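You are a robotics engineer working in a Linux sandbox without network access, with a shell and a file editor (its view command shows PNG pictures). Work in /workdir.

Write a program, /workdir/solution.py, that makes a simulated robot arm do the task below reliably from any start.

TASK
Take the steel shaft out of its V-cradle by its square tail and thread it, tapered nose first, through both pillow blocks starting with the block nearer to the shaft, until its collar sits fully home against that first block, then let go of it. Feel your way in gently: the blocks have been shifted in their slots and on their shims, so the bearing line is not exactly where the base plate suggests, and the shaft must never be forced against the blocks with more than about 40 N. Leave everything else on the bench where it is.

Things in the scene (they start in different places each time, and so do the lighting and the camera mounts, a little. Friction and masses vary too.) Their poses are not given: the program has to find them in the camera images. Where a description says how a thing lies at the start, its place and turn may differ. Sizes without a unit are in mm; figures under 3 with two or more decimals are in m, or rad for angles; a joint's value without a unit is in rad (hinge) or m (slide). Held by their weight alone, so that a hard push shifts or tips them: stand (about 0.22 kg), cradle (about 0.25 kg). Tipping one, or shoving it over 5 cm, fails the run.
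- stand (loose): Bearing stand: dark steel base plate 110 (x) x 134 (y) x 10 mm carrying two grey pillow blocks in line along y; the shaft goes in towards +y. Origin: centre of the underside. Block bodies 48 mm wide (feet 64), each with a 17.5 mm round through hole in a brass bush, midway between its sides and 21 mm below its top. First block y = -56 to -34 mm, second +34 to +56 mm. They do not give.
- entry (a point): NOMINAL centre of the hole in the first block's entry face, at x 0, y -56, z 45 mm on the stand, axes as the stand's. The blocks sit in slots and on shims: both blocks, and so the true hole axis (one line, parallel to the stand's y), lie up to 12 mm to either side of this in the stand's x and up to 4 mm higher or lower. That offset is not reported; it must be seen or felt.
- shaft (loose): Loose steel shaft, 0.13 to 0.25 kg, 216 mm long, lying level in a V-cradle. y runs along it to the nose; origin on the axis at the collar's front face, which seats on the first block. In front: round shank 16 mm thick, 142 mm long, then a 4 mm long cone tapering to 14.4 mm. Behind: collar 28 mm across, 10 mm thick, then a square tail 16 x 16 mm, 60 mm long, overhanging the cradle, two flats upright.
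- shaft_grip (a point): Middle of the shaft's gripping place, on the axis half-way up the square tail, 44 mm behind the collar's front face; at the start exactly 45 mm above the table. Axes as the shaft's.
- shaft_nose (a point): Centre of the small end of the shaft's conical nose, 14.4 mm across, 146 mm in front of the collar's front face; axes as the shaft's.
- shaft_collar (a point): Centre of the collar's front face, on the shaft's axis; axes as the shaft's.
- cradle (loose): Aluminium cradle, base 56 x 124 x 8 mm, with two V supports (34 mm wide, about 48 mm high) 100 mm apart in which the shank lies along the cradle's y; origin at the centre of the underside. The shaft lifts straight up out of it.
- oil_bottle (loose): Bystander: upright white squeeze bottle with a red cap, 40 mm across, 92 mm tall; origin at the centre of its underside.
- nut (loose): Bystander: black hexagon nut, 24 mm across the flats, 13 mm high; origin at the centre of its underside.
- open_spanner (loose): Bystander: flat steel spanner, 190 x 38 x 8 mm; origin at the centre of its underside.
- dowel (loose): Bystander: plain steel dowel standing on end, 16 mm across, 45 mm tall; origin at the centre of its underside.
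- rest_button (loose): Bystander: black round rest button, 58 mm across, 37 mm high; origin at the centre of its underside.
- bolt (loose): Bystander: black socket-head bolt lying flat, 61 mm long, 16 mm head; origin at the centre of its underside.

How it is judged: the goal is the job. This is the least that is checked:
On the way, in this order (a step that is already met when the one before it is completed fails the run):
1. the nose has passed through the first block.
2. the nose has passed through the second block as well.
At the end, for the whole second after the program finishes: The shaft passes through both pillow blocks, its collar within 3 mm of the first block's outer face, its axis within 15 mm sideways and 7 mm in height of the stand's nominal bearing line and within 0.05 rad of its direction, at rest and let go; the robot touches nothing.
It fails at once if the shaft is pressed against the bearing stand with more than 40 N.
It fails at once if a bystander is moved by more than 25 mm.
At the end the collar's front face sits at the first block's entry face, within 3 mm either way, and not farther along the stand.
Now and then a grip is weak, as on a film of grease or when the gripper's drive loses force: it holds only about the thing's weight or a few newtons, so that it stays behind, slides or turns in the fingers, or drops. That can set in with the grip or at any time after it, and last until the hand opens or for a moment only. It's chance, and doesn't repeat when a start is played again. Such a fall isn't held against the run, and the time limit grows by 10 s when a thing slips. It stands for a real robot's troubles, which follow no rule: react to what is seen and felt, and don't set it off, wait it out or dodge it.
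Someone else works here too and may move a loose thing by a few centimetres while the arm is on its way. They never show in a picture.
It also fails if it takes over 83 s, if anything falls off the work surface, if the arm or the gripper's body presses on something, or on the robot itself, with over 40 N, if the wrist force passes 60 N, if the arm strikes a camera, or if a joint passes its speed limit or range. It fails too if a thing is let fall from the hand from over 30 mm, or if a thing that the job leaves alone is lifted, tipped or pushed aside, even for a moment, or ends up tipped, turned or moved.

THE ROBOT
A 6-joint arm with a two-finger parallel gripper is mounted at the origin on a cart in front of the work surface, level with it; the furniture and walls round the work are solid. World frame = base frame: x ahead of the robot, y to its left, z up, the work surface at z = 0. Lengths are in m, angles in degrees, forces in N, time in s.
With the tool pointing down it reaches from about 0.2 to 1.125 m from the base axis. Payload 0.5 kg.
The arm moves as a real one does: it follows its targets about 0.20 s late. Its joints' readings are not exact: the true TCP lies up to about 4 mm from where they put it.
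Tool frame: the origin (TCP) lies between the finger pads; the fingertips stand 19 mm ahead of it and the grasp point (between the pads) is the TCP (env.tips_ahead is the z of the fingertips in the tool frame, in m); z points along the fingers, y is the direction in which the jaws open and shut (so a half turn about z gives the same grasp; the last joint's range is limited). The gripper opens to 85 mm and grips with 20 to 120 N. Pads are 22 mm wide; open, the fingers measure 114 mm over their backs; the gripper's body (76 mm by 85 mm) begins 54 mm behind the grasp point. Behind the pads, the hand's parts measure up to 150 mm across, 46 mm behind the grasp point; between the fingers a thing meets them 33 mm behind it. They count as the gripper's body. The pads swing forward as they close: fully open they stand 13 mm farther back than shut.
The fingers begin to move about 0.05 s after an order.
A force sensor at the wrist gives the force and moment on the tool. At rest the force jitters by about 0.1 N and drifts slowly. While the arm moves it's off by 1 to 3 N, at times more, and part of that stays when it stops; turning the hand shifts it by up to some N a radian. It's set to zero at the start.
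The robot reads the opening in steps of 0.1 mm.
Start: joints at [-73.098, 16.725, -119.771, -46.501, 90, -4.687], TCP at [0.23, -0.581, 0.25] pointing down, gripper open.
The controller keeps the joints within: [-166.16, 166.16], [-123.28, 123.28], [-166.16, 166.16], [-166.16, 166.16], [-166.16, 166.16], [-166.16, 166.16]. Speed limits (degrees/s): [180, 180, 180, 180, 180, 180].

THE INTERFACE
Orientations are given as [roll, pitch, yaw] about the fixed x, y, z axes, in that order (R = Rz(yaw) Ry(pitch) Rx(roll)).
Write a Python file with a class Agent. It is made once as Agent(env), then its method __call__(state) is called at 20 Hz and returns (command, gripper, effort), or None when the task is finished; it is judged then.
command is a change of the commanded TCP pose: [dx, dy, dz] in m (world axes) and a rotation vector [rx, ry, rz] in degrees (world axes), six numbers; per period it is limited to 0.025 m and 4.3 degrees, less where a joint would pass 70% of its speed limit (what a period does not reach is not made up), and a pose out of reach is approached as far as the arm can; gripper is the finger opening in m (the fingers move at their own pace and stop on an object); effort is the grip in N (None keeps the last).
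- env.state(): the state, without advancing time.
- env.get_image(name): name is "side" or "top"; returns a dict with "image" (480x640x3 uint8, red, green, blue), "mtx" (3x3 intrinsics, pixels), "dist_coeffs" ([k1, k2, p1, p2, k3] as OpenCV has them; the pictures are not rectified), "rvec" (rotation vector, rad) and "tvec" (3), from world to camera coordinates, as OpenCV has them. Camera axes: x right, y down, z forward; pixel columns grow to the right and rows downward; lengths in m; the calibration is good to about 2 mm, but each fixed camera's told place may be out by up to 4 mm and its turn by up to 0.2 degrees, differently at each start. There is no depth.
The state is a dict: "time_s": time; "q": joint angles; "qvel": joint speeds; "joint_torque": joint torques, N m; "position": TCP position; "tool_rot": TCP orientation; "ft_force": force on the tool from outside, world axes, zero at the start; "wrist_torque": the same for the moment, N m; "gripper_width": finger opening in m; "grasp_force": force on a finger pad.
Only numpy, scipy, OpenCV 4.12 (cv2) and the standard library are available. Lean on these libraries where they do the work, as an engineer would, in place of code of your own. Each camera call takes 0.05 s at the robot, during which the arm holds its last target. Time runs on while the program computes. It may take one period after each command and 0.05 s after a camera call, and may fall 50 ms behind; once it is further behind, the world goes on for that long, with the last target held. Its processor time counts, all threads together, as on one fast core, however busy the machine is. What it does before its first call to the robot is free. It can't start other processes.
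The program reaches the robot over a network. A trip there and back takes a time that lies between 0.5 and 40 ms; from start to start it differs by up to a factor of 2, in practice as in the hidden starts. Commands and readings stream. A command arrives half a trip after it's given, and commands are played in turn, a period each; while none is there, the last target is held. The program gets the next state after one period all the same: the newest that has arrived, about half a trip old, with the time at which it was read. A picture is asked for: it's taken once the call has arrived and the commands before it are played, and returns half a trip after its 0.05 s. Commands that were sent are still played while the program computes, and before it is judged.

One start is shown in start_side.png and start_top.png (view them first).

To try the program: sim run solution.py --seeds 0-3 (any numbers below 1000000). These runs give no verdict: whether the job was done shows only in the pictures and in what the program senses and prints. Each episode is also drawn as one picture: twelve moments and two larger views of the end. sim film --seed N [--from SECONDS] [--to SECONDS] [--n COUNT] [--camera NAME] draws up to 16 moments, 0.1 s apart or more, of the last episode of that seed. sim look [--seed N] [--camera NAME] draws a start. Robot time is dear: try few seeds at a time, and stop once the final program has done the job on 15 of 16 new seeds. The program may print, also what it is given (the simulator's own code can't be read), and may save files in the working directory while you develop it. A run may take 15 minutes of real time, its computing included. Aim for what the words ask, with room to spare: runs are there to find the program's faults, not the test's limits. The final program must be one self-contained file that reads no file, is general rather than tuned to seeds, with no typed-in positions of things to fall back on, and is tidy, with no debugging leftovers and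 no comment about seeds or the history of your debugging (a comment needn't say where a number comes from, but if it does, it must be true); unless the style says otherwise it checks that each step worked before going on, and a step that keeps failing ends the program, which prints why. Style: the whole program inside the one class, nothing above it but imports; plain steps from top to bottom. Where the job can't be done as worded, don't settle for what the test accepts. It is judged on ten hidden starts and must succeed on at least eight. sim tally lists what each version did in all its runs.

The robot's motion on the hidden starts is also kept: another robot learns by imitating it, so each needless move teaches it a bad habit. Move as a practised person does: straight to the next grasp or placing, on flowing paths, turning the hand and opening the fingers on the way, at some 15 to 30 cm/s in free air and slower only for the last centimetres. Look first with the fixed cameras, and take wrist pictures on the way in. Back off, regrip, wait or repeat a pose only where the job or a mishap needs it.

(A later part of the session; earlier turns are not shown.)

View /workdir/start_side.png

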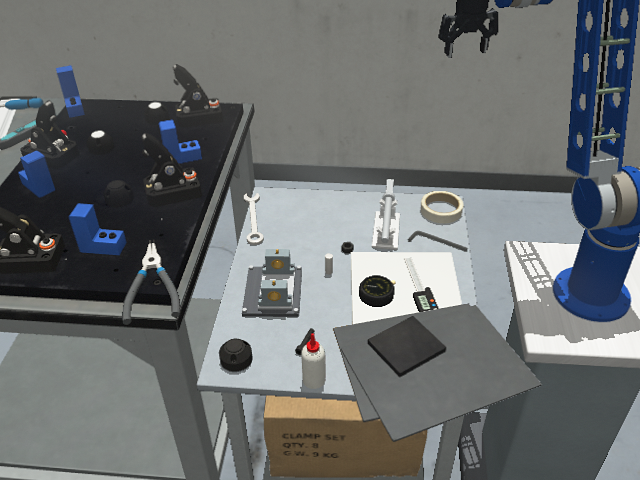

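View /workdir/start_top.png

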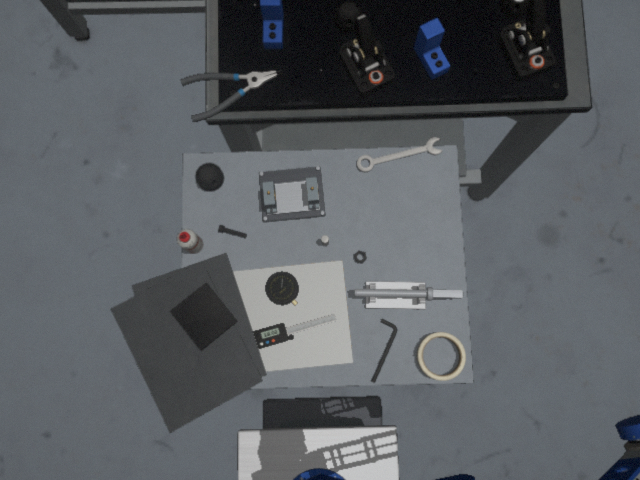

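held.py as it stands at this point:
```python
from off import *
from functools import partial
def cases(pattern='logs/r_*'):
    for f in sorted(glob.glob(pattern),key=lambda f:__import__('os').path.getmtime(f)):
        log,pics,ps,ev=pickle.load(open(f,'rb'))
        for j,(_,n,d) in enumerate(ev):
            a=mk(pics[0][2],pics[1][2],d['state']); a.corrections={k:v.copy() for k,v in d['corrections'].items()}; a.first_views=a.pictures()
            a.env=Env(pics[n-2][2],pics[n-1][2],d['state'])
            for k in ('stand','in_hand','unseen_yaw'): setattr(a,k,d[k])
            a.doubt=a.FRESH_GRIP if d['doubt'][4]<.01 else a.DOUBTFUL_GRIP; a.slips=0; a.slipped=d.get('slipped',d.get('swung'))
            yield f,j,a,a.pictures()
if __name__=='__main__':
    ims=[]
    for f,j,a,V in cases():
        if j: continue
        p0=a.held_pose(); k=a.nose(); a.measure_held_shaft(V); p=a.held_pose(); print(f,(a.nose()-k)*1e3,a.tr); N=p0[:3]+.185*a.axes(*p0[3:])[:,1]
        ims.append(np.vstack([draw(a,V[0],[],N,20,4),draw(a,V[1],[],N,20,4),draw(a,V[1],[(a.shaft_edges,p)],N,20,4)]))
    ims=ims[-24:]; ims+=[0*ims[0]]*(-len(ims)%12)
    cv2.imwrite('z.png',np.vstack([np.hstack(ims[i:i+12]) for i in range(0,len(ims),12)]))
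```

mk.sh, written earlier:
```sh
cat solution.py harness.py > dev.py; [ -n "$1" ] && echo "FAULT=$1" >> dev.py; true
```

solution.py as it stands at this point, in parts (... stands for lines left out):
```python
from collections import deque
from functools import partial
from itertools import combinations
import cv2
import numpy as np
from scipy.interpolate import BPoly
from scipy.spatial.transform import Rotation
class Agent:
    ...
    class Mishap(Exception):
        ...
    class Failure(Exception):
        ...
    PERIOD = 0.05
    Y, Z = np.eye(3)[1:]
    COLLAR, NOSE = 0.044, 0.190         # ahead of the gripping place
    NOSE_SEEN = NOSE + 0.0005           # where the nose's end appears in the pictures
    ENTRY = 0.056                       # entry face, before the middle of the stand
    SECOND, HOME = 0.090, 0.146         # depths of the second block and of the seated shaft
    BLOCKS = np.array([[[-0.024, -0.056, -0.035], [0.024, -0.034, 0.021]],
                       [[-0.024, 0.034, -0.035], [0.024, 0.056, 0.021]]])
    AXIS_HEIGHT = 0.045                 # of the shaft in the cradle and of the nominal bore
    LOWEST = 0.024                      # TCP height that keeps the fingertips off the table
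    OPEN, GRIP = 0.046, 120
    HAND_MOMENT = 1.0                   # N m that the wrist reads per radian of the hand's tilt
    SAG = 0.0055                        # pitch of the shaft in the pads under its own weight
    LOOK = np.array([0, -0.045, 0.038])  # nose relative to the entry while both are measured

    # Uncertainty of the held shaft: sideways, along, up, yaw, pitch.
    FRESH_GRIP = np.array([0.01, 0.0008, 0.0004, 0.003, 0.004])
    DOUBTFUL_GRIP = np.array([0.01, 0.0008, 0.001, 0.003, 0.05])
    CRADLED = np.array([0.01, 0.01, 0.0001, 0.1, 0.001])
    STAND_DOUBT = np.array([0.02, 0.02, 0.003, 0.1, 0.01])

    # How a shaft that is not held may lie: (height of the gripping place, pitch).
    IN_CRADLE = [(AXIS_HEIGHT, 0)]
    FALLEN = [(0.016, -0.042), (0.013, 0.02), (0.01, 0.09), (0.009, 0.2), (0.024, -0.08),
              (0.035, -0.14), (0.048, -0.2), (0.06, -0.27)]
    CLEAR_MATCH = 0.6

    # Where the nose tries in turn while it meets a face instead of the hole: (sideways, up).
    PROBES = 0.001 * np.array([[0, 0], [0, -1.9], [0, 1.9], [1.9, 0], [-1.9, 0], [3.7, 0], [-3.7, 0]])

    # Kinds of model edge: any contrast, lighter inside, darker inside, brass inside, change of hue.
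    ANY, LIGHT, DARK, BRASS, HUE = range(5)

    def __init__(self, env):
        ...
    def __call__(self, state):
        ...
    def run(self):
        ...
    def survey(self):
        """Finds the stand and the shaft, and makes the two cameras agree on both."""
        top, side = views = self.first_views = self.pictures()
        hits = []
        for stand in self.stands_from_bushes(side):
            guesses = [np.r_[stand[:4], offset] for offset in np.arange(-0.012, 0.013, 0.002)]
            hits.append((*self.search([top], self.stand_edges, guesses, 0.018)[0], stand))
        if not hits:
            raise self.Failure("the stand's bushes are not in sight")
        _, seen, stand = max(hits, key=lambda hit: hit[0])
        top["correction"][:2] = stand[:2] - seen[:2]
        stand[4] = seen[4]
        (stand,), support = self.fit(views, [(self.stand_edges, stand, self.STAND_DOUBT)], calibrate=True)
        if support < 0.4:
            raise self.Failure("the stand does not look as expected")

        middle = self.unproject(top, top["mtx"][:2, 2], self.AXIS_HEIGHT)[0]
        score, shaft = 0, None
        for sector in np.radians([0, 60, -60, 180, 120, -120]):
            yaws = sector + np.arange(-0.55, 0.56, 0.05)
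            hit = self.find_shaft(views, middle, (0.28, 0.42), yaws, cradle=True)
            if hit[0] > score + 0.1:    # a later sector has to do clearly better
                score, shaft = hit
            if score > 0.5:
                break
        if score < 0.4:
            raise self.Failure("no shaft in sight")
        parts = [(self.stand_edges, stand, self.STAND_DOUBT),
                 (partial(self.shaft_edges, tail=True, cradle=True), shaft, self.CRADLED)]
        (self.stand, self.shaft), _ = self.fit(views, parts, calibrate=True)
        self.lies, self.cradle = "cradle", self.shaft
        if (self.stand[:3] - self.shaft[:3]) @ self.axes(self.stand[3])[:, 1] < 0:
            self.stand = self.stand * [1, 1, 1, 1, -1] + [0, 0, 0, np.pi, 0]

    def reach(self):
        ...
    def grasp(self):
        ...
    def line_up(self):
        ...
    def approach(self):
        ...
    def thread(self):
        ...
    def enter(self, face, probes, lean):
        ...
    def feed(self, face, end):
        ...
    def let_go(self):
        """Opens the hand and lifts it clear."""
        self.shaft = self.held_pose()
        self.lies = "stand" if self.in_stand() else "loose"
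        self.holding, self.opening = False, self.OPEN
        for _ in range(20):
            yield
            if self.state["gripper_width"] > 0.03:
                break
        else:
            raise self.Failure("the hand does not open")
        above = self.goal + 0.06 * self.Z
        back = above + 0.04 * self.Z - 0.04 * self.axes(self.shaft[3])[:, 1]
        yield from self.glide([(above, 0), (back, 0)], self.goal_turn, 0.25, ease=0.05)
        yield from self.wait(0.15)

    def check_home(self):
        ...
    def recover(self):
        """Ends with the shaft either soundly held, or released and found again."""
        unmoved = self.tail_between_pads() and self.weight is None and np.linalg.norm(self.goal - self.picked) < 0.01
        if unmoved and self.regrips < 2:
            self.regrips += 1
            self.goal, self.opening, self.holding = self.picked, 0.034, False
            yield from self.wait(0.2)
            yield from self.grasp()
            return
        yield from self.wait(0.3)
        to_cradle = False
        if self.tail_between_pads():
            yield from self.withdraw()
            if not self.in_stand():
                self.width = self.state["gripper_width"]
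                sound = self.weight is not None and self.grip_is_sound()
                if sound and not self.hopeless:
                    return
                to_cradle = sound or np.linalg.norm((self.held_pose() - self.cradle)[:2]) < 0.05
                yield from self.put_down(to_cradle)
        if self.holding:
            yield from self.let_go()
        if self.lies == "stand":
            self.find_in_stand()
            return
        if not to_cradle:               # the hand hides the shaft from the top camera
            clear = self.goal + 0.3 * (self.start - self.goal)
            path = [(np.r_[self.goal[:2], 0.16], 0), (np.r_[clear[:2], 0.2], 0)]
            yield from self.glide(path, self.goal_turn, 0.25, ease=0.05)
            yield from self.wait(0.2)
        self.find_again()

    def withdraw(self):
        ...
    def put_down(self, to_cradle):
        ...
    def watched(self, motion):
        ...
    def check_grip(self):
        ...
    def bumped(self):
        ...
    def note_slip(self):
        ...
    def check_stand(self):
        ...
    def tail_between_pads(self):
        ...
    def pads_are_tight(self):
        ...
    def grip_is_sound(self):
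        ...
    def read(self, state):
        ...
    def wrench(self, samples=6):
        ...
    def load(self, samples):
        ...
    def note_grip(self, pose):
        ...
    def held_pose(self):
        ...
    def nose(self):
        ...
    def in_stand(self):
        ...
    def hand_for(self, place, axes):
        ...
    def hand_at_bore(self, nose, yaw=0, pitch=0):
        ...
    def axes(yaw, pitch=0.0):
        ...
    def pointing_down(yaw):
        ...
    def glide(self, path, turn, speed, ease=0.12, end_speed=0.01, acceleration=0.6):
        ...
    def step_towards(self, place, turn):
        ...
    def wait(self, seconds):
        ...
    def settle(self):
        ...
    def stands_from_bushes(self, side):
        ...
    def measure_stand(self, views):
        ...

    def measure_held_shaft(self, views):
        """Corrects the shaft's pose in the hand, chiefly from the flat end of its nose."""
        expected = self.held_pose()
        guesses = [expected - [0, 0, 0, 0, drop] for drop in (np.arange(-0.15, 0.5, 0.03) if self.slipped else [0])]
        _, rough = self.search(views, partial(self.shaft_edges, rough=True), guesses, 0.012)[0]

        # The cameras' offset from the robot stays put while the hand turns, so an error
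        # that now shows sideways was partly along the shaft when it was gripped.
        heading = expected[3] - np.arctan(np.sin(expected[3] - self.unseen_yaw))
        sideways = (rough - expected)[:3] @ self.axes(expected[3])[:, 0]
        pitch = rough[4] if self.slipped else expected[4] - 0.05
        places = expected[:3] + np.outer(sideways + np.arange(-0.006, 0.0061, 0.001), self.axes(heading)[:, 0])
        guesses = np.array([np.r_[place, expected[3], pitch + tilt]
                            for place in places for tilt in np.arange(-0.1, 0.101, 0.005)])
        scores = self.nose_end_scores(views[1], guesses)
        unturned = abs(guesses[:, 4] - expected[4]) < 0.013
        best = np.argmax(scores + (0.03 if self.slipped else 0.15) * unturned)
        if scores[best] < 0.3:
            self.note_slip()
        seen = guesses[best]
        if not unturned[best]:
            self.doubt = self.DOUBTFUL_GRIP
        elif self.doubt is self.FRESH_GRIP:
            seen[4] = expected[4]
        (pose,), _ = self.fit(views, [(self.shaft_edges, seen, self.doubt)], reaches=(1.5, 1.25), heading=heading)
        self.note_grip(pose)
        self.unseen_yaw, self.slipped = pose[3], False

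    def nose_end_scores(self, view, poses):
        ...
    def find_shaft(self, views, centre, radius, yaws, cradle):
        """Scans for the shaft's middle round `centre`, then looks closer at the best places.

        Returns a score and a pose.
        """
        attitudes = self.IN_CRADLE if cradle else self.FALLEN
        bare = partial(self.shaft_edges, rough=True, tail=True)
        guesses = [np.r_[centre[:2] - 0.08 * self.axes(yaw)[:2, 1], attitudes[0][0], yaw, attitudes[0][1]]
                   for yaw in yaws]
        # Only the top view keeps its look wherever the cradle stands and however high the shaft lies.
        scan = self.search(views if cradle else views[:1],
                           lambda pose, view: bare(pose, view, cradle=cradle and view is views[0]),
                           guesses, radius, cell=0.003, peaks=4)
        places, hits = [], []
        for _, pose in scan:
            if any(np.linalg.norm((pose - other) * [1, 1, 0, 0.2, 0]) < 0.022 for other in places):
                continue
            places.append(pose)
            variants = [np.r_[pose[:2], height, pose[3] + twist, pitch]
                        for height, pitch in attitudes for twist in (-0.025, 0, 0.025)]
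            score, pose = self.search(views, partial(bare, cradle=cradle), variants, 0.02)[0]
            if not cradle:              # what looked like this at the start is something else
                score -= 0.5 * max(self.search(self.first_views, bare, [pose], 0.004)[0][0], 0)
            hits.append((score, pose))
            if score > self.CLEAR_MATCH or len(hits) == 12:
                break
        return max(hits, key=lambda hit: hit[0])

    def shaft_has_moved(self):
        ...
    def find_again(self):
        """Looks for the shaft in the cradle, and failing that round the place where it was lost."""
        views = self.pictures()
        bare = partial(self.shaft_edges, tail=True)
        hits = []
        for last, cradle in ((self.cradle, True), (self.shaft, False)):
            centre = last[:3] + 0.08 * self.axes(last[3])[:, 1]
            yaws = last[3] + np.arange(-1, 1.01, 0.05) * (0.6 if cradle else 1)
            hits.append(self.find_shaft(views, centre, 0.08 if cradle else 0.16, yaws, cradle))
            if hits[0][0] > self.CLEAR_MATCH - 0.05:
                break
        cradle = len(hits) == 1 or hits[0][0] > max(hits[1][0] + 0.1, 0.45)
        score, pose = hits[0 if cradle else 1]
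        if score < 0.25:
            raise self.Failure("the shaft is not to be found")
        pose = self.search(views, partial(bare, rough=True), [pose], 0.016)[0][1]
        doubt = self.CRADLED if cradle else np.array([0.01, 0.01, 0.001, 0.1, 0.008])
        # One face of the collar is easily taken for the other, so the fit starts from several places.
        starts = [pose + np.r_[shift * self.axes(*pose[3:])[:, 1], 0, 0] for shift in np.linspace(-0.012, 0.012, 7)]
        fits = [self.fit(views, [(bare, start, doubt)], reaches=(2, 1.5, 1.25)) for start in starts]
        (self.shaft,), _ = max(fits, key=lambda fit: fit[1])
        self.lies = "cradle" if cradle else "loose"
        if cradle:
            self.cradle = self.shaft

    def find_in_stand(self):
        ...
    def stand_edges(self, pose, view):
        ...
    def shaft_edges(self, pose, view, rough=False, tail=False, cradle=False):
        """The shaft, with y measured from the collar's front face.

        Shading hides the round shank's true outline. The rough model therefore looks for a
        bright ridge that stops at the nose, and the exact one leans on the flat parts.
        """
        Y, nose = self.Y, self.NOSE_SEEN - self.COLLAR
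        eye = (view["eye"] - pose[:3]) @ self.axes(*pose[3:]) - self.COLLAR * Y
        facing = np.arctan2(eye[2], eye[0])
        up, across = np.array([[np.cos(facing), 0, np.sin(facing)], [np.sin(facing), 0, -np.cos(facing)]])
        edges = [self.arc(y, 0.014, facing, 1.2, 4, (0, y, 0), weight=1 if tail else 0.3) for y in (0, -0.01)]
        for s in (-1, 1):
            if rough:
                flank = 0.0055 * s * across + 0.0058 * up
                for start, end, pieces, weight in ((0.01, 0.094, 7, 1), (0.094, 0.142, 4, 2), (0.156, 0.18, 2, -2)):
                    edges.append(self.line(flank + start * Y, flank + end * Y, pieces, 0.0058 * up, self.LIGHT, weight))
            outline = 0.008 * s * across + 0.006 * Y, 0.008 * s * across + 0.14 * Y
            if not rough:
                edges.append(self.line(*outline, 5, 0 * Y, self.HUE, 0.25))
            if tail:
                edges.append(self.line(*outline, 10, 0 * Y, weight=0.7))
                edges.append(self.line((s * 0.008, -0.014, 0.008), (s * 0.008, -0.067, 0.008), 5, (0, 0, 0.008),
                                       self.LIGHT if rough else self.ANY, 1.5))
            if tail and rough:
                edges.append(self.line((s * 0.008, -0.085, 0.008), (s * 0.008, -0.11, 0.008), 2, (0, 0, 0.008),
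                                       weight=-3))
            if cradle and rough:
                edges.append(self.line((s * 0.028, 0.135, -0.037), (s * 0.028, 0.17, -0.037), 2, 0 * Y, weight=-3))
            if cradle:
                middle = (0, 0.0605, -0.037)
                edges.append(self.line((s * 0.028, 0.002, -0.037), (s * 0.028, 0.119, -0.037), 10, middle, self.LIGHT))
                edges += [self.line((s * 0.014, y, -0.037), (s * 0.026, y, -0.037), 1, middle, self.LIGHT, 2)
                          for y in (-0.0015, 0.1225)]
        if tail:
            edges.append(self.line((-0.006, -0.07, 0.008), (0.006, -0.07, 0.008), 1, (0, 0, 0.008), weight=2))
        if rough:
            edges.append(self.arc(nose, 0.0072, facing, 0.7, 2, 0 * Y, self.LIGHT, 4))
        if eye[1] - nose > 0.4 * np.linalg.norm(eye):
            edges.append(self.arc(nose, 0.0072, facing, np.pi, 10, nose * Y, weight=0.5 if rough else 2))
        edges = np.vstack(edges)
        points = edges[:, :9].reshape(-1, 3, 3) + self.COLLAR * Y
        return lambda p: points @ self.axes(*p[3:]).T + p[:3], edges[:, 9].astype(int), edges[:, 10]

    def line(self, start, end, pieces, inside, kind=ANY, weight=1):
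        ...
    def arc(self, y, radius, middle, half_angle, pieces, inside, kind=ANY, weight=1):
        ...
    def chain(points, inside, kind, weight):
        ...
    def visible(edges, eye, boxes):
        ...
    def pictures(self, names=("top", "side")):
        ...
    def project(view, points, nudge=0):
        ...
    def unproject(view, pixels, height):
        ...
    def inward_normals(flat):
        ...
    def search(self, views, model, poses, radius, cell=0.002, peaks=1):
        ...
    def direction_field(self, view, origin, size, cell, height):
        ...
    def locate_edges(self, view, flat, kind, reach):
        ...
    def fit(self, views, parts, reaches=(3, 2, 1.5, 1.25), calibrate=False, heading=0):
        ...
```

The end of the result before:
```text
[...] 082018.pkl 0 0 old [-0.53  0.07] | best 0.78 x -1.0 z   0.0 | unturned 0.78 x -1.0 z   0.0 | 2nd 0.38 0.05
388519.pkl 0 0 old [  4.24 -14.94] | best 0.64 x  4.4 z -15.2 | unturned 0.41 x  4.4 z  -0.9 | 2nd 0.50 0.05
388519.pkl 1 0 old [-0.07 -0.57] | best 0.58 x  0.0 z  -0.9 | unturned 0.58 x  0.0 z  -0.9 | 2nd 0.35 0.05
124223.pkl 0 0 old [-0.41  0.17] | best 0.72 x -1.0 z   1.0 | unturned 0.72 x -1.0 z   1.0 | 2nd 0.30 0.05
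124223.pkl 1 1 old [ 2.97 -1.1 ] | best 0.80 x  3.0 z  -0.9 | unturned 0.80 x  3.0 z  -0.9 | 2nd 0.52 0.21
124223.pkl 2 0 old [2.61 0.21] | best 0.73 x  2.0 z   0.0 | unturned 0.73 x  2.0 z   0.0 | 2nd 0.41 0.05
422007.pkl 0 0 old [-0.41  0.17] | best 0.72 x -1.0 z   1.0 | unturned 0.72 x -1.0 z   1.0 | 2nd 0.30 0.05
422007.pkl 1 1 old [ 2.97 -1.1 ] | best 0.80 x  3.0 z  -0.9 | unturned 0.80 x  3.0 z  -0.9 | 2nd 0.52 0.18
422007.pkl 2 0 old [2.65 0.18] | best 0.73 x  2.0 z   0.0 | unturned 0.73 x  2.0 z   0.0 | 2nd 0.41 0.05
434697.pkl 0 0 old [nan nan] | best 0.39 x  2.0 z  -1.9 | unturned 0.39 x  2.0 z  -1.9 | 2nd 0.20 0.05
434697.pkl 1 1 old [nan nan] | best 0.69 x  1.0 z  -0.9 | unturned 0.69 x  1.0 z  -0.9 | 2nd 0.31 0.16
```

```bash
cd /workdir && bash mk.sh "None; STOP=14.5"; sim run dev.py --seeds 311; L=$(ls -t logs/* | head -1); cat > t22.py <<'E'
from held import *
import os
ims=[]
for f in sorted(glob.glob('logs/r_*'),key=os.path.getmtime):
    log,pics,ps,ev=pickle.load(open(f,'rb'))
    for i,p in enumerate(pics):
        if p[0].startswith('recover') and p[1]=='top':
            a=mk(pics[0][2],pics[1][2],log[0][1]); a.survey(); c0=a.cradle
            k=max(j for j,l in enumerate(log) if l[1]['time_s']<p[3] and l[5] is not None)
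            st=log[k][1]; a.shaft=np.r_[st['position'],a.stand[3],0]
            if np.linalg.norm((a.shaft-c0)[:2])<.03: a.shaft[3]=c0[3]
            a.env=Env(pics[i][2],pics[i+1][2],st); a.tr=[]; H=[]; F=a.find_shaft
            def tap(*x):
                h=F(*x); H.append((round(h[0],2),((h[1]-a.shaft)*US)[:4].round())); return h
            a.find_shaft=tap; t=time.process_time(); rel=a.shaft
            try: a.find_again()
            except Exception as e: print(f,i,e); continue
            print(f[-10:],i,a.lies,((a.shaft-rel)*US).round(1),*H,round(time.process_time()-t,1))
V=a.pictures(); N=c0[:3]+.08*a.axes(c0[3])[:,1]
cv2.imwrite('z.png',np.hstack([draw(a,V[0],[],N,70,5),draw(a,V[1],[],N,70,5)]))
E
OMP_NUM_THREADS=1 python3 t22.py | sed 's/array//g'
```

View /workdir/z.png

```text
seed 311: ran (15.88 s, 3.31 s of it while the program computed)
  peaks (forces smoothed over 0.04 s; joint_speed as a share of its limit): {'wrist_N': 4.83, 'joint_speed': 0.2}
  printed:
    5.8 s: the shaft seems to have slipped.
    7.2 s: the shaft seems to have slipped.
       [12.0] found loose [ 475.61 -440.95    9.81    9.16   11.7 ]
       [14.6] harness stop
       logs/r_150214567982.pkl
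seed 311 drawn, picture: /workdir/pics/film_97_311.png
1 run
152655.pkl 3 cradle [-0.4 -0.3 -3.2  0.2  0. ] (0.72, ([-0., -1., -3.,  0.])) 0.3
345792.pkl 3 loose [  0.4  -0.1 -12.1   0.8  -2.3] (0.24, ([-35., -89.,  18.,  -6.])) (0.77, ([  0.,  -2., -11.,   0.])) 0.9
399164.pkl 3 loose [ -1.6   1.2 -11.   -1.   -2.3] (0.22, ([-120.,  -50.,   17.,   22.])) (0.68, ([ -1.,  -3., -12.,   0.])) 0.9
547437.pkl 16 cradle [-1.2  5.3 -6.7 -0.   0. ] (0.62, ([-1.,  4., -7., -0.])) 0.3
060401.pkl 3 loose [ -3.3   9.4 -18.   -4.4   5.4] (0.26, ([-245.,  -58.,   16.,  -37.])) (0.71, ([ -2.,   6., -19.,  -4.])) 0.9
060401.pkl 15 cradle [ -2.7  -1.1 -20.5  -0.2  -0. ] (0.63, ([ -2.,   1., -20.,   0.])) 0.3
132856.pkl 5 loose [  0.   -2.  -12.    0.8  -2.4] (0.23, ([-228., -175.,   18.,   -9.])) (0.71, ([  0.,  -1., -11.,   0.])) 0.8
351041.pkl 3 loose [  1.6   4.  -11.4  -3.8  -2.4] (0.3, ([-186.,  -23.,   17.,  -23.])) (0.7, ([  3.,   4., -12.,  -4.])) 0.9
500641.pkl 3 loose [ -2.3   5.1 -14.1  -3.4   1.4] (0.28, ([-185.,  -20.,   17.,  -22.])) (0.63, ([ -3.,   2., -15.,  -4.])) 0.9
500641.pkl 5 loose [ -2.9  11.6 -12.6  -4.9  -2.4] (0.27, ([-185.,   -3.,   16.,  -22.])) (0.58, ([ -3.,  11., -13.,  -6.])) 2.3
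182187.pkl 15 cradle [ -1.9   4.1 -12.8   0.    0. ] (0.66, ([  1.,   2., -13.,   2.])) 0.3
999215.pkl 3 cradle [-0.5  0.6 -1.8 -0.2  0. ] (0.71, ([-0.,  0., -2.,  0.])) 0.3
097386.pkl 14 cradle [  0.1   3.1 -13.4   0.7   0. ] (0.59, ([  2.,   1., -13.,   2.])) 0.5
068113.pkl 16 cradle [-0.8  2.4 -6.5  0.2  0. ] (0.66, ([-1.,  3., -7.,  0.])) 0.3
798394.pkl 14 cradle [-3.4  3.2 -5.3 -0.   0. ] (0.53, ([-2.,  5., -5.,  0.])) (0.25, ([ -64., -116.,  -40.,   47.])) 2.5
512892.pkl 3 loose [  0.4   3.8 -14.9  -2.1  -2.2] (0.22, ([-36., -28.,  15.,  -5.])) (0.68, ([  1.,   5., -14.,  -1.])) 0.9
432418.pkl 3 loose [ 30.6  45.2 -10.1   7.8  -1.9] (0.3, ([-141.,   19.,   19.,  -11.])) (0.63, ([ 31.,  43., -10.,   7.])) 1.2
402350.pkl 5 loose [-2.   1.3 -9.9  1.3 -2. ] (0.29, ([-203., -138.,   19.,    5.])) (0.66, ([ -3.,   0., -10.,   0.])) 0.9
567982.pkl 7 loose [ 19.8 -85.8 -35.6   3.   11.6] (0.44, ([ 5.,  1., -2.,  1.])) (0.31, ([ 21., -94., -38.,   3.])) 2.4
```

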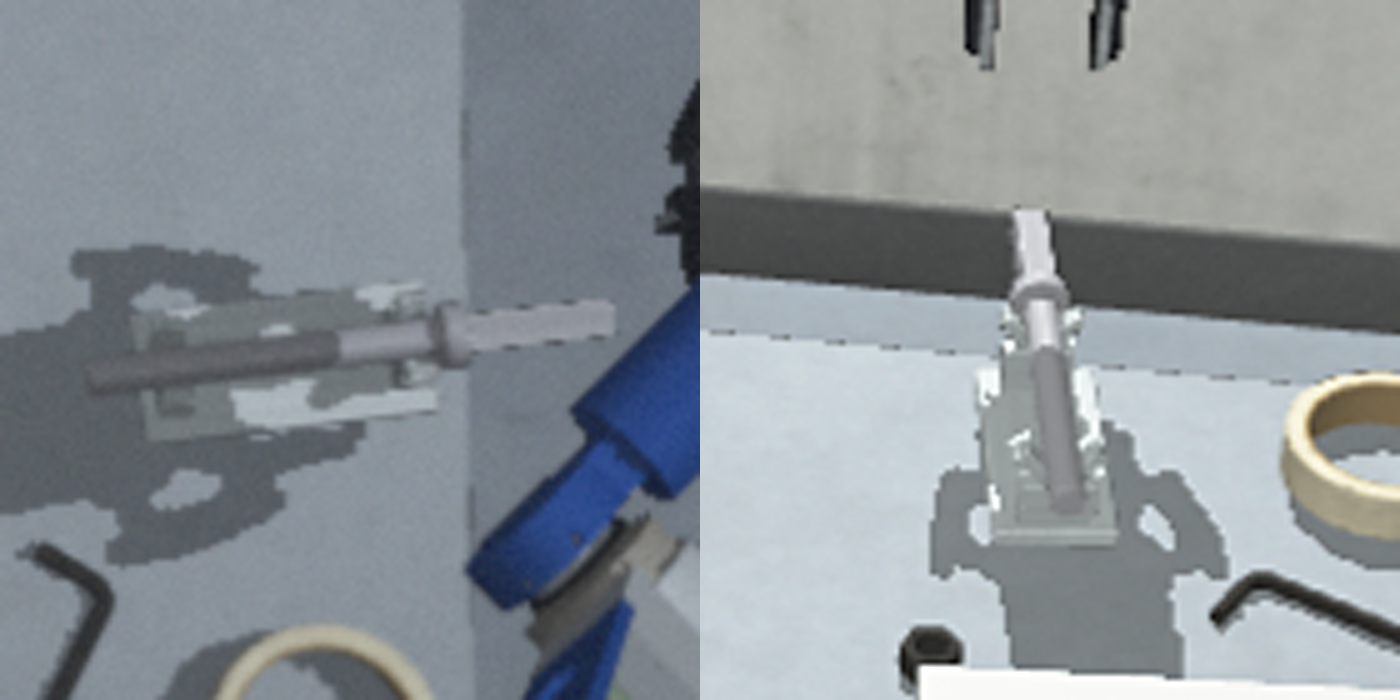

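```bash
cd /workdir && python3 - <<'E'
s=open('solution.py').read()
def rep(a,b,n=1):
    global s
    assert s.count(a)==n,(a,s.count(a))
    s=s.replace(a,b)
i=s.index("        guesses = [expected - [0, 0, 0, 0, drop]"); j=s.index("        scores = self.nose_end_scores(views[1], guesses)")
s=s[:i]+'''        # The cameras' offset from the robot stays put while the hand turns, so an error
        # that now shows sideways was partly along the shaft when it was gripped.
        heading = expected[3] - np.arctan(np.sin(expected[3] - self.unseen_yaw))
        places = expected[:3] + np.outer(np.linspace(-0.008, 0.008, 17), self.axes(heading)[:, 0])
        tilts = np.arange(-0.5, 0.151, 0.005) if self.slipped else np.arange(-0.15, 0.051, 0.005)
        guesses = np.array([np.r_[place, expected[3], expected[4] + tilt] for place in places for tilt in tilts])
'''+s[j:]
rep("""            if hits[0][0] > self.CLEAR_MATCH - 0.05:
                break
        cradle = len(hits) == 1 or hits[0][0] > max(hits[1][0] + 0.1, 0.45)
        score, pose = hits[0 if cradle else 1]
        if score < 0.25:
            raise self.Failure("the shaft is not to be found")
""","""            if hits[0][0] > self.GOOD_MATCH:
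                break
        cradle = hits[0][0] >= hits[-1][0]
        score, pose = hits[0 if cradle else 1]
        if score < self.POOR_MATCH:
            raise self.Mishap("the shaft is not in sight")
""")
rep("    CLEAR_MATCH = 0.6\n","    POOR_MATCH, GOOD_MATCH, CLEAR_MATCH = 0.35, 0.5, 0.6    # scores of the search for it\n")
rep("            if score > 0.5:\n","            if score > self.GOOD_MATCH:\n")
rep("""        if score < 0.4:
            raise self.Failure("no shaft in sight")""","""        if score < self.POOR_MATCH:
            raise self.Failure("no shaft in sight")""")
open('solution.py','w').write(s)
E
cat > t23.py <<'E'
from held import *
out=[]
for f,j,a,V in cases():
    k=a.nose(); a.slips=0
    try: a.measure_held_shaft(V); out.append(np.r_[(a.nose()-k)*1e3,a.doubt is a.FRESH_GRIP])
    except Exception: out.append(np.full(4,np.nan))
np.save(sys.argv[1],out)
E
export OMP_NUM_THREADS=1; python3 t23.py new.npy; cp solution.py cur.py; cp v29.py solution.py; python3 t23.py old.npy; cp cur.py solution.py
python3 -c "
import numpy as np;np.set_printoptions(suppress=True,precision=2);o,n=np.load('old.npy'),np.load('new.npy');d=abs(o-n);print(len(o))
for i in np.where(~(d.max(1)<.35))[0]: print(i,o[i],n[i])"; python3 t22.py | sed 's/array//g'; sed -n '/def measure_held_shaft/,/def nose_end/p' solution.py
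```

```text
84
19 [nan nan nan nan] [nan nan nan nan]
80 [nan nan nan nan] [ 1.8   0.63 -0.57  1.  ]
81 [nan nan nan nan] [ 1.4   0.31 -0.97  0.  ]
82 [nan nan nan nan] [ 1.8   0.63 -0.57  1.  ]
83 [nan nan nan nan] [ 1.44  0.3  -0.96  0.  ]
152655.pkl 3 cradle [-0.4 -0.3 -3.2  0.2  0. ] (0.72, ([-0., -1., -3.,  0.])) 0.3
345792.pkl 3 loose [  0.4  -0.1 -12.1   0.8  -2.3] (0.24, ([-35., -89.,  18.,  -6.])) (0.77, ([  0.,  -2., -11.,   0.])) 0.9
399164.pkl 3 loose [ -1.6   1.2 -11.   -1.   -2.3] (0.22, ([-120.,  -50.,   17.,   22.])) (0.68, ([ -1.,  -3., -12.,   0.])) 0.9
547437.pkl 16 cradle [-1.2  5.3 -6.7 -0.   0. ] (0.62, ([-1.,  4., -7., -0.])) 0.4
060401.pkl 3 loose [ -3.3   9.4 -18.   -4.4   5.4] (0.26, ([-245.,  -58.,   16.,  -37.])) (0.71, ([ -2.,   6., -19.,  -4.])) 0.9
060401.pkl 15 cradle [ -2.7  -1.1 -20.5  -0.2  -0. ] (0.63, ([ -2.,   1., -20.,   0.])) 0.4
132856.pkl 5 loose [  0.   -2.  -12.    0.8  -2.4] (0.23, ([-228., -175.,   18.,   -9.])) (0.71, ([  0.,  -1., -11.,   0.])) 0.9
351041.pkl 3 loose [  1.6   4.  -11.4  -3.8  -2.4] (0.3, ([-186.,  -23.,   17.,  -23.])) (0.7, ([  3.,   4., -12.,  -4.])) 0.9
500641.pkl 3 loose [ -2.3   5.1 -14.1  -3.4   1.4] (0.28, ([-185.,  -20.,   17.,  -22.])) (0.63, ([ -3.,   2., -15.,  -4.])) 0.9
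500641.pkl 5 loose [ -2.9  11.6 -12.6  -4.9  -2.4] (0.27, ([-185.,   -3.,   16.,  -22.])) (0.58, ([ -3.,  11., -13.,  -6.])) 2.5
182187.pkl 15 cradle [ -1.9   4.1 -12.8   0.    0. ] (0.66, ([  1.,   2., -13.,   2.])) 0.4
999215.pkl 3 cradle [-0.5  0.6 -1.8 -0.2  0. ] (0.71, ([-0.,  0., -2.,  0.])) 0.4
097386.pkl 14 cradle [  0.1   3.1 -13.4   0.7   0. ] (0.59, ([  2.,   1., -13.,   2.])) 0.6
068113.pkl 16 cradle [-0.8  2.4 -6.5  0.2  0. ] (0.66, ([-1.,  3., -7.,  0.])) 0.4
798394.pkl 14 cradle [-3.4  3.2 -5.3 -0.   0. ] (0.53, ([-2.,  5., -5.,  0.])) 0.6
512892.pkl 3 loose [  0.4   3.8 -14.9  -2.1  -2.2] (0.22, ([-36., -28.,  15.,  -5.])) (0.68, ([  1.,   5., -14.,  -1.])) 0.9
432418.pkl 3 loose [ 30.6  45.2 -10.1   7.8  -1.9] (0.3, ([-141.,   19.,   19.,  -11.])) (0.63, ([ 31.,  43., -10.,   7.])) 1.2
402350.pkl 5 loose [-2.   1.3 -9.9  1.3 -2. ] (0.29, ([-203., -138.,   19.,    5.])) (0.66, ([ -3.,   0., -10.,   0.])) 0.9
567982.pkl 7 cradle [ 2.9  1.8 -2.1  1.1  0. ] (0.44, ([ 5.,  1., -2.,  1.])) (0.31, ([ 21., -94., -38.,   3.])) 2.6
    def measure_held_shaft(self, views):
        """Corrects the shaft's pose in the hand, chiefly from the flat end of its nose."""
        expected = self.held_pose()
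        # The cameras' offset from the robot stays put while the hand turns, so an error
        # that now shows sideways was partly along the shaft when it was gripped.
        heading = expected[3] - np.arctan(np.sin(expected[3] - self.unseen_yaw))
        places = expected[:3] + np.outer(np.linspace(-0.008, 0.008, 17), self.axes(heading)[:, 0])
        tilts = np.arange(-0.5, 0.151, 0.005) if self.slipped else np.arange(-0.15, 0.051, 0.005)
        guesses = np.array([np.r_[place, expected[3], expected[4] + tilt] for place in places for tilt in tilts])
        scores = self.nose_end_scores(views[1], guesses)
        unturned = abs(guesses[:, 4] - expected[4]) < 0.013
        best = np.argmax(scores + (0.03 if self.slipped else 0.15) * unturned)
        if scores[best] < 0.3:
            self.note_slip()
        seen = guesses[best]
        if not unturned[best]:
            self.doubt = self.DOUBTFUL_GRIP
        elif self.doubt is self.FRESH_GRIP:
            seen[4] = expected[4]
        (pose,), _ = self.fit(views, [(self.shaft_edges, seen, self.doubt)], reaches=(1.5, 1.25), heading=heading)
        self.note_grip(pose)
        self.unseen_yaw, self.slipped = pose[3], False

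    def nose_end_scores(self, view, poses):
```

```bash
cd /workdir && cat > t24.py <<'E'
from held import *
import os
for f in sorted(glob.glob('logs/r_*'),key=os.path.getmtime):
    log,pics,ps,ev=pickle.load(open(f,'rb'))
    if pics[-1][0]!='let_go' or not ev: continue
    d=ev[-1][2]; a=mk(pics[-2][2],pics[-1][2],log[-1][1]); a.corrections=d['corrections']; a.stand=d['stand']; a.measure_stand(a.pictures())
    a.shaft=np.r_[a.stand[:3]+a.axes(a.stand[3])@[0,-.1,0],a.stand[3],0]
    R=[];N=[];S=a.search;E=a.nose_end_scores
    a.search=lambda *x,**k:(lambda r:(R.append(r),r)[1])(S(*x,**k)); a.nose_end_scores=lambda *x:(lambda r:(N.append(r),r)[1])(E(*x))
    dep=a.find_in_stand(); r=np.array([h[0] for h in R[-1]]); t=r+N[-1]; b=t.argmax()
    far=np.array([np.linalg.norm(h[1][:3]-a.shaft[:3])>.004 for h in R[-1]])
    print(f[-10:],round(dep*1e3,1),'rough',r[b].round(2),'disc',N[-1][b].round(2),'sum',t[b].round(2),'next',t[far].max().round(2))
E
OMP_NUM_THREADS=1 python3 t24.py
```

```text
256935.pkl 146.0 rough 0.59 disc 0.55 sum 1.13 next 0.72
152655.pkl 146.0 rough 0.34 disc 0.7 sum 1.04 next 0.45
862274.pkl 146.0 rough 0.51 disc 0.81 sum 1.32 next 0.64
345792.pkl 146.0 rough 0.39 disc 0.73 sum 1.13 next 0.54
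399164.pkl 147.0 rough 0.52 disc 0.59 sum 1.11 next 0.68
547437.pkl 146.0 rough 0.48 disc 0.68 sum 1.17 next 0.55
060401.pkl 146.0 rough 0.46 disc 0.67 sum 1.14 next 0.7
132856.pkl 146.0 rough 0.43 disc 0.73 sum 1.16 next 0.6
401295.pkl 146.0 rough 0.5 disc 0.68 sum 1.18 next 0.61
366974.pkl 146.0 rough 0.35 disc 0.75 sum 1.11 next 0.43
351041.pkl 146.0 rough 0.47 disc 0.69 sum 1.16 next 0.52
182187.pkl 147.0 rough 0.45 disc 0.68 sum 1.13 next 0.67
999215.pkl 146.0 rough 0.46 disc 0.69 sum 1.15 next 0.61
014203.pkl 146.0 rough 0.49 disc 0.68 sum 1.17 next 0.57
097386.pkl 146.0 rough 0.43 disc 0.71 sum 1.14 next 0.69
068113.pkl 146.0 rough 0.41 disc 0.68 sum 1.09 next 0.63
798394.pkl 146.0 rough 0.42 disc 0.61 sum 1.03 next 0.52
484854.pkl 146.0 rough 0.41 disc 0.65 sum 1.06 next 0.52
512892.pkl 146.0 rough 0.45 disc 0.64 sum 1.1 next 0.5
432418.pkl 146.0 rough 0.53 disc 0.65 sum 1.19 next 0.67
402350.pkl 147.0 rough 0.56 disc 0.51 sum 1.07 next 0.73
693473.pkl 146.0 rough 0.51 disc 0.64 sum 1.15 next 0.77
082018.pkl 146.0 rough 0.51 disc 0.57 sum 1.08 next 0.91
388519.pkl 146.0 rough 0.55 disc 0.64 sum 1.19 next 0.82
124223.pkl 146.0 rough 0.52 disc 0.63 sum 1.15 next 0.64
422007.pkl 146.0 rough 0.51 disc 0.6 sum 1.11 next 0.67
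```

```bash
cd /workdir && python3 - <<'E'
s=open('solution.py').read()
def rep(a,b,n=1):
    global s
    assert s.count(a)==n,(a,s.count(a))
    s=s.replace(a,b)
rep("    OPEN, GRIP = 0.046, 120\n","    OPEN, RELEASED = 0.046, 0.033       # finger openings for reaching and for letting go\n    GRIP = 120\n")
rep("self.holding, self.opening = False, self.OPEN","self.holding, self.opening = False, self.RELEASED")
rep('if self.state["gripper_width"] > 0.03:','if self.state["gripper_width"] > 0.028:')
rep("self.picked, 0.034, False","self.picked, self.RELEASED, False")
rep("            if tail and rough:\n","            if rough:\n")
rep('''        bright ridge that stops at the nose, and the exact one leans on the flat parts.
''','''        bright ridge that stops at the nose, and the exact one leans on the flat parts.
        `tail` is for a shaft that is not held.
''')
open('solution.py','w').write(s)
E
grep -n "rough=True" solution.py; awk 'length>120' solution.py; sim run solution.py --seeds 311
```

```text
612:        bare = partial(self.shaft_edges, rough=True, tail=True)
636:                                  partial(self.shaft_edges, rough=True, tail=True, cradle=True),
655:        pose = self.search(views, partial(bare, rough=True), [pose], 0.016)[0][1]
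677:        scores, poses = zip(*self.search(views, partial(self.shaft_edges, rough=True, tail=True), guesses, 0))
seed 311: ran (15.47 s, 0.8 s of it while the program computed)
  peaks (forces smoothed over 0.04 s; joint_speed as a share of its limit): {'wrist_N': 9.21, 'joint_speed': 0.2}
  printed:
    Done: the shaft is home.
seed 311 drawn, picture: /workdir/pics/film_98_311.png
1 run
```

```bash
cd /workdir && md5sum solution.py; sim run solution.py --seeds 400-407 | grep -v drawn; sim tally | tail -1
```

```text
e5de2eb91b194a8de364b1ef3c962845  solution.py
seed 400: ran (15.82 s, 0.83 s of it while the program computed)
  peaks (forces smoothed over 0.04 s; joint_speed as a share of its limit): {'wrist_N': 9.18, 'joint_speed': 0.24}
  printed:
    Done: the shaft is home.
seed 401: ran (15.94 s, 0.78 s of it while the program computed)
  peaks (forces smoothed over 0.04 s; joint_speed as a share of its limit): {'wrist_N': 9.22, 'joint_speed': 0.23}
  printed:
    Done: the shaft is home.
seed 402: ran (16.14 s, 0.97 s of it while the program computed)
  peaks (forces smoothed over 0.04 s; joint_speed as a share of its limit): {'wrist_N': 8.8, 'joint_speed': 0.2}; upsets: ['stand was moved 20 mm at 5.5 s']
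  printed:
    Done: the shaft is home.
seed 403: ran (19.37 s, 0.91 s of it while the program computed)
  peaks (forces smoothed over 0.04 s; joint_speed as a share of its limit): {'wrist_N': 9.48, 'joint_speed': 0.27}; upsets: ['stand was moved 28 mm at 7.6 s']
  printed:
    9.1 s: the stand has been moved.
    Done: the shaft is home.
seed 404: ran (15.69 s, 0.81 s of it while the program computed)
  peaks (forces smoothed over 0.04 s; joint_speed as a share of its limit): {'wrist_N': 9.74, 'joint_speed': 0.22}
  printed:
    Done: the shaft is home.
seed 405: ran (15.7 s, 0.83 s of it while the program computed)
  peaks (forces smoothed over 0.04 s; joint_speed as a share of its limit): {'wrist_N': 9.86, 'joint_speed': 0.21}
  printed:
    Done: the shaft is home.
seed 406: ran (16.25 s, 0.78 s of it while the program computed)
  peaks (forces smoothed over 0.04 s; joint_speed as a share of its limit): {'wrist_N': 9.84, 'joint_speed': 0.31}
  printed:
    Done: the shaft is home.
seed 407: ran (16.1 s, 0.81 s of it while the program computed)
  peaks (forces smoothed over 0.04 s; joint_speed as a share of its limit): {'wrist_N': 8.77, 'joint_speed': 0.2}
  printed:
    Done: the shaft is home.
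8 run
version 32, solution.py as it stands: 9 runs, on seeds 311,400-407; peak wrist force 10 N, highest fall 0 mm, largest shift of a thing to be left alone 5 mm
```

```bash
cd /workdir && sim run solution.py --seeds 408-415 | grep -v drawn; sim tally | tail -1; python3 - <<'E'
import cv2,numpy as np,glob
ims=[]
for s in range(400,416):
    f=sorted(glob.glob(f'pics/film_*_{s}.png'))[0]; im=cv2.imread(f)
    c=im[675+150:675+390,600+180:600+450].copy(); c=cv2.resize(c,None,fx=1.5,fy=1.5,interpolation=cv2.INTER_CUBIC); cv2.putText(c,str(s),(5,20),0,.7,(0,255,255),2); ims.append(c)
cv2.imwrite('z.png',np.vstack([np.hstack(ims[i:i+4]) for i in range(0,16,4)]))
E
```

View /workdir/z.png

```text
seed 408: ran (16.6 s, 1.02 s of it while the program computed)
  peaks (forces smoothed over 0.04 s; joint_speed as a share of its limit): {'wrist_N': 9.37, 'joint_speed': 0.29}; upsets: ['stand was moved 26 mm at 5.7 s']
  printed:
    Done: the shaft is home.
seed 409: ran (15.97 s, 0.88 s of it while the program computed)
  peaks (forces smoothed over 0.04 s; joint_speed as a share of its limit): {'wrist_N': 9.24, 'joint_speed': 0.21}
  printed:
    Done: the shaft is home.
seed 410: ran (16.23 s, 0.86 s of it while the program computed)
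  peaks (forces smoothed over 0.04 s; joint_speed as a share of its limit): {'wrist_N': 9.82, 'joint_speed': 0.23}
  printed:
    Done: the shaft is home.
seed 411: ran (16.77 s, 0.83 s of it while the program computed)
  peaks (forces smoothed over 0.04 s; joint_speed as a share of its limit): {'wrist_N': 9.43, 'joint_speed': 0.21}
  printed:
    4.1 s: the grip has weakened.
    Done: the shaft is home.
seed 412: ran (16.09 s, 0.82 s of it while the program computed)
  peaks (forces smoothed over 0.04 s; joint_speed as a share of its limit): {'wrist_N': 10.98, 'joint_speed': 0.28}
  printed:
    Done: the shaft is home.
seed 413: ran (16.17 s, 0.82 s of it while the program computed)
  peaks (forces smoothed over 0.04 s; joint_speed as a share of its limit): {'wrist_N': 8.81, 'joint_speed': 0.24}
  printed:
    Done: the shaft is home.
seed 414: ran (16.05 s, 0.78 s of it while the program computed)
  peaks (forces smoothed over 0.04 s; joint_speed as a share of its limit): {'wrist_N': 9.03, 'joint_speed': 0.29}
  printed:
    Done: the shaft is home.
seed 415: ran (15.99 s, 0.77 s of it while the program computed)
  peaks (forces smoothed over 0.04 s; joint_speed as a share of its limit): {'wrist_N': 8.6, 'joint_speed': 0.22}
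  printed:
    Done: the shaft is home.
8 run
version 32, solution.py as it stands: 17 runs, on seeds 311,400-415; peak wrist force 11 N, highest fall 0 mm, largest shift of a thing to be left alone 5 mm
```

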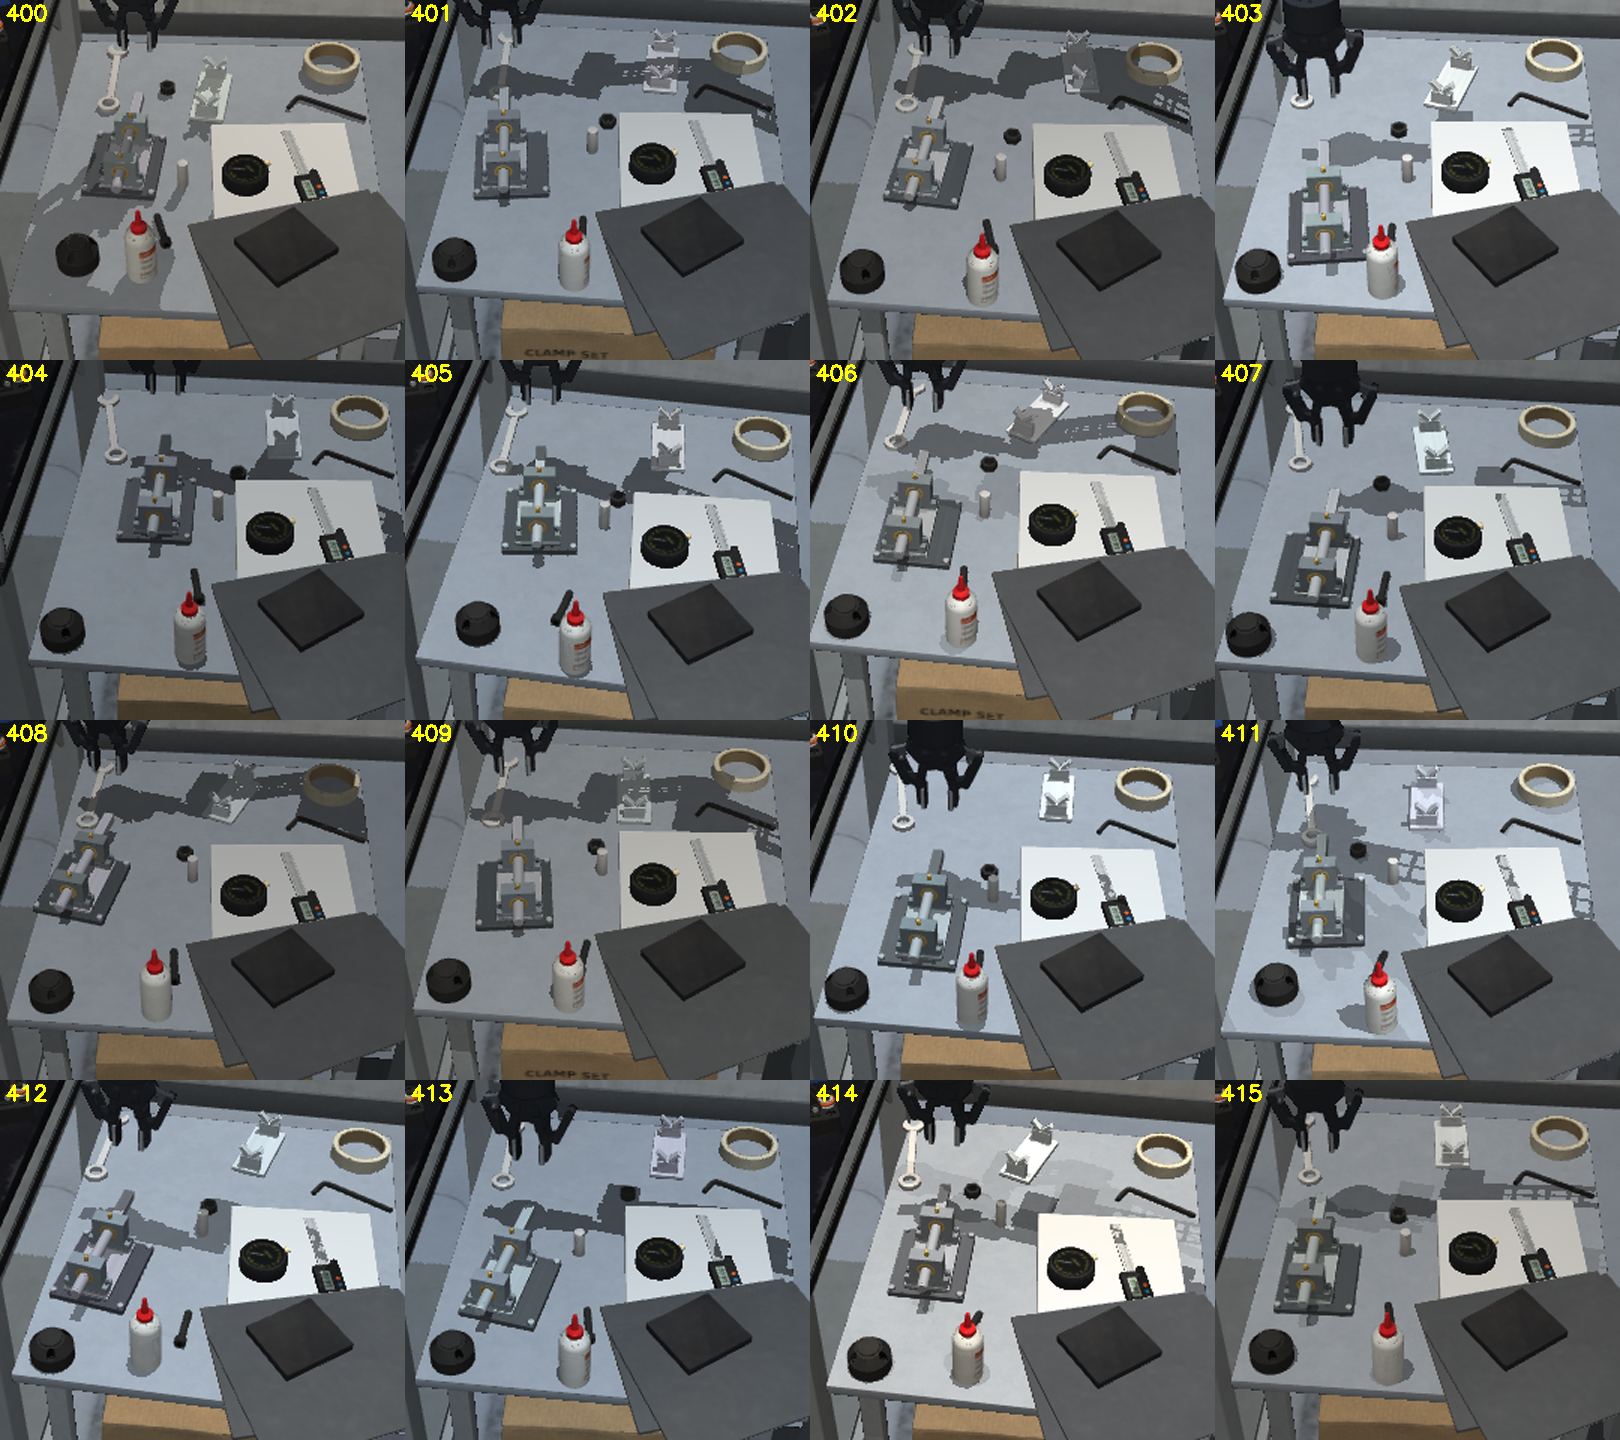

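```bash
cd /workdir && md5sum solution.py; wc -l solution.py; grep -niE "seed|debug|todo|open\(|pickle|imwrite" solution.py; grep -n "print(" solution.py; grep -nE "^[^ ]" solution.py
```

```text
e5de2eb91b194a8de364b1ef3c962845  solution.py
941 solution.py
83:            print(f"Stopped: {reason}.")
105:                print("Done: the shaft is home.")
108:                print(f"{self.state['time_s']:.1f} s: {reason}.")
166:            print("The shaft has been moved.")
241:            print(f"{self.state['time_s']:.1f} s: the nose has met a block; feeling for the hole.")
1:from collections import deque
2:from functools import partial
3:from itertools import combinations
5:import cv2
6:import numpy as np
7:from scipy.interpolate import BPoly
8:from scipy.spatial.transform import Rotation
11:class Agent:
```

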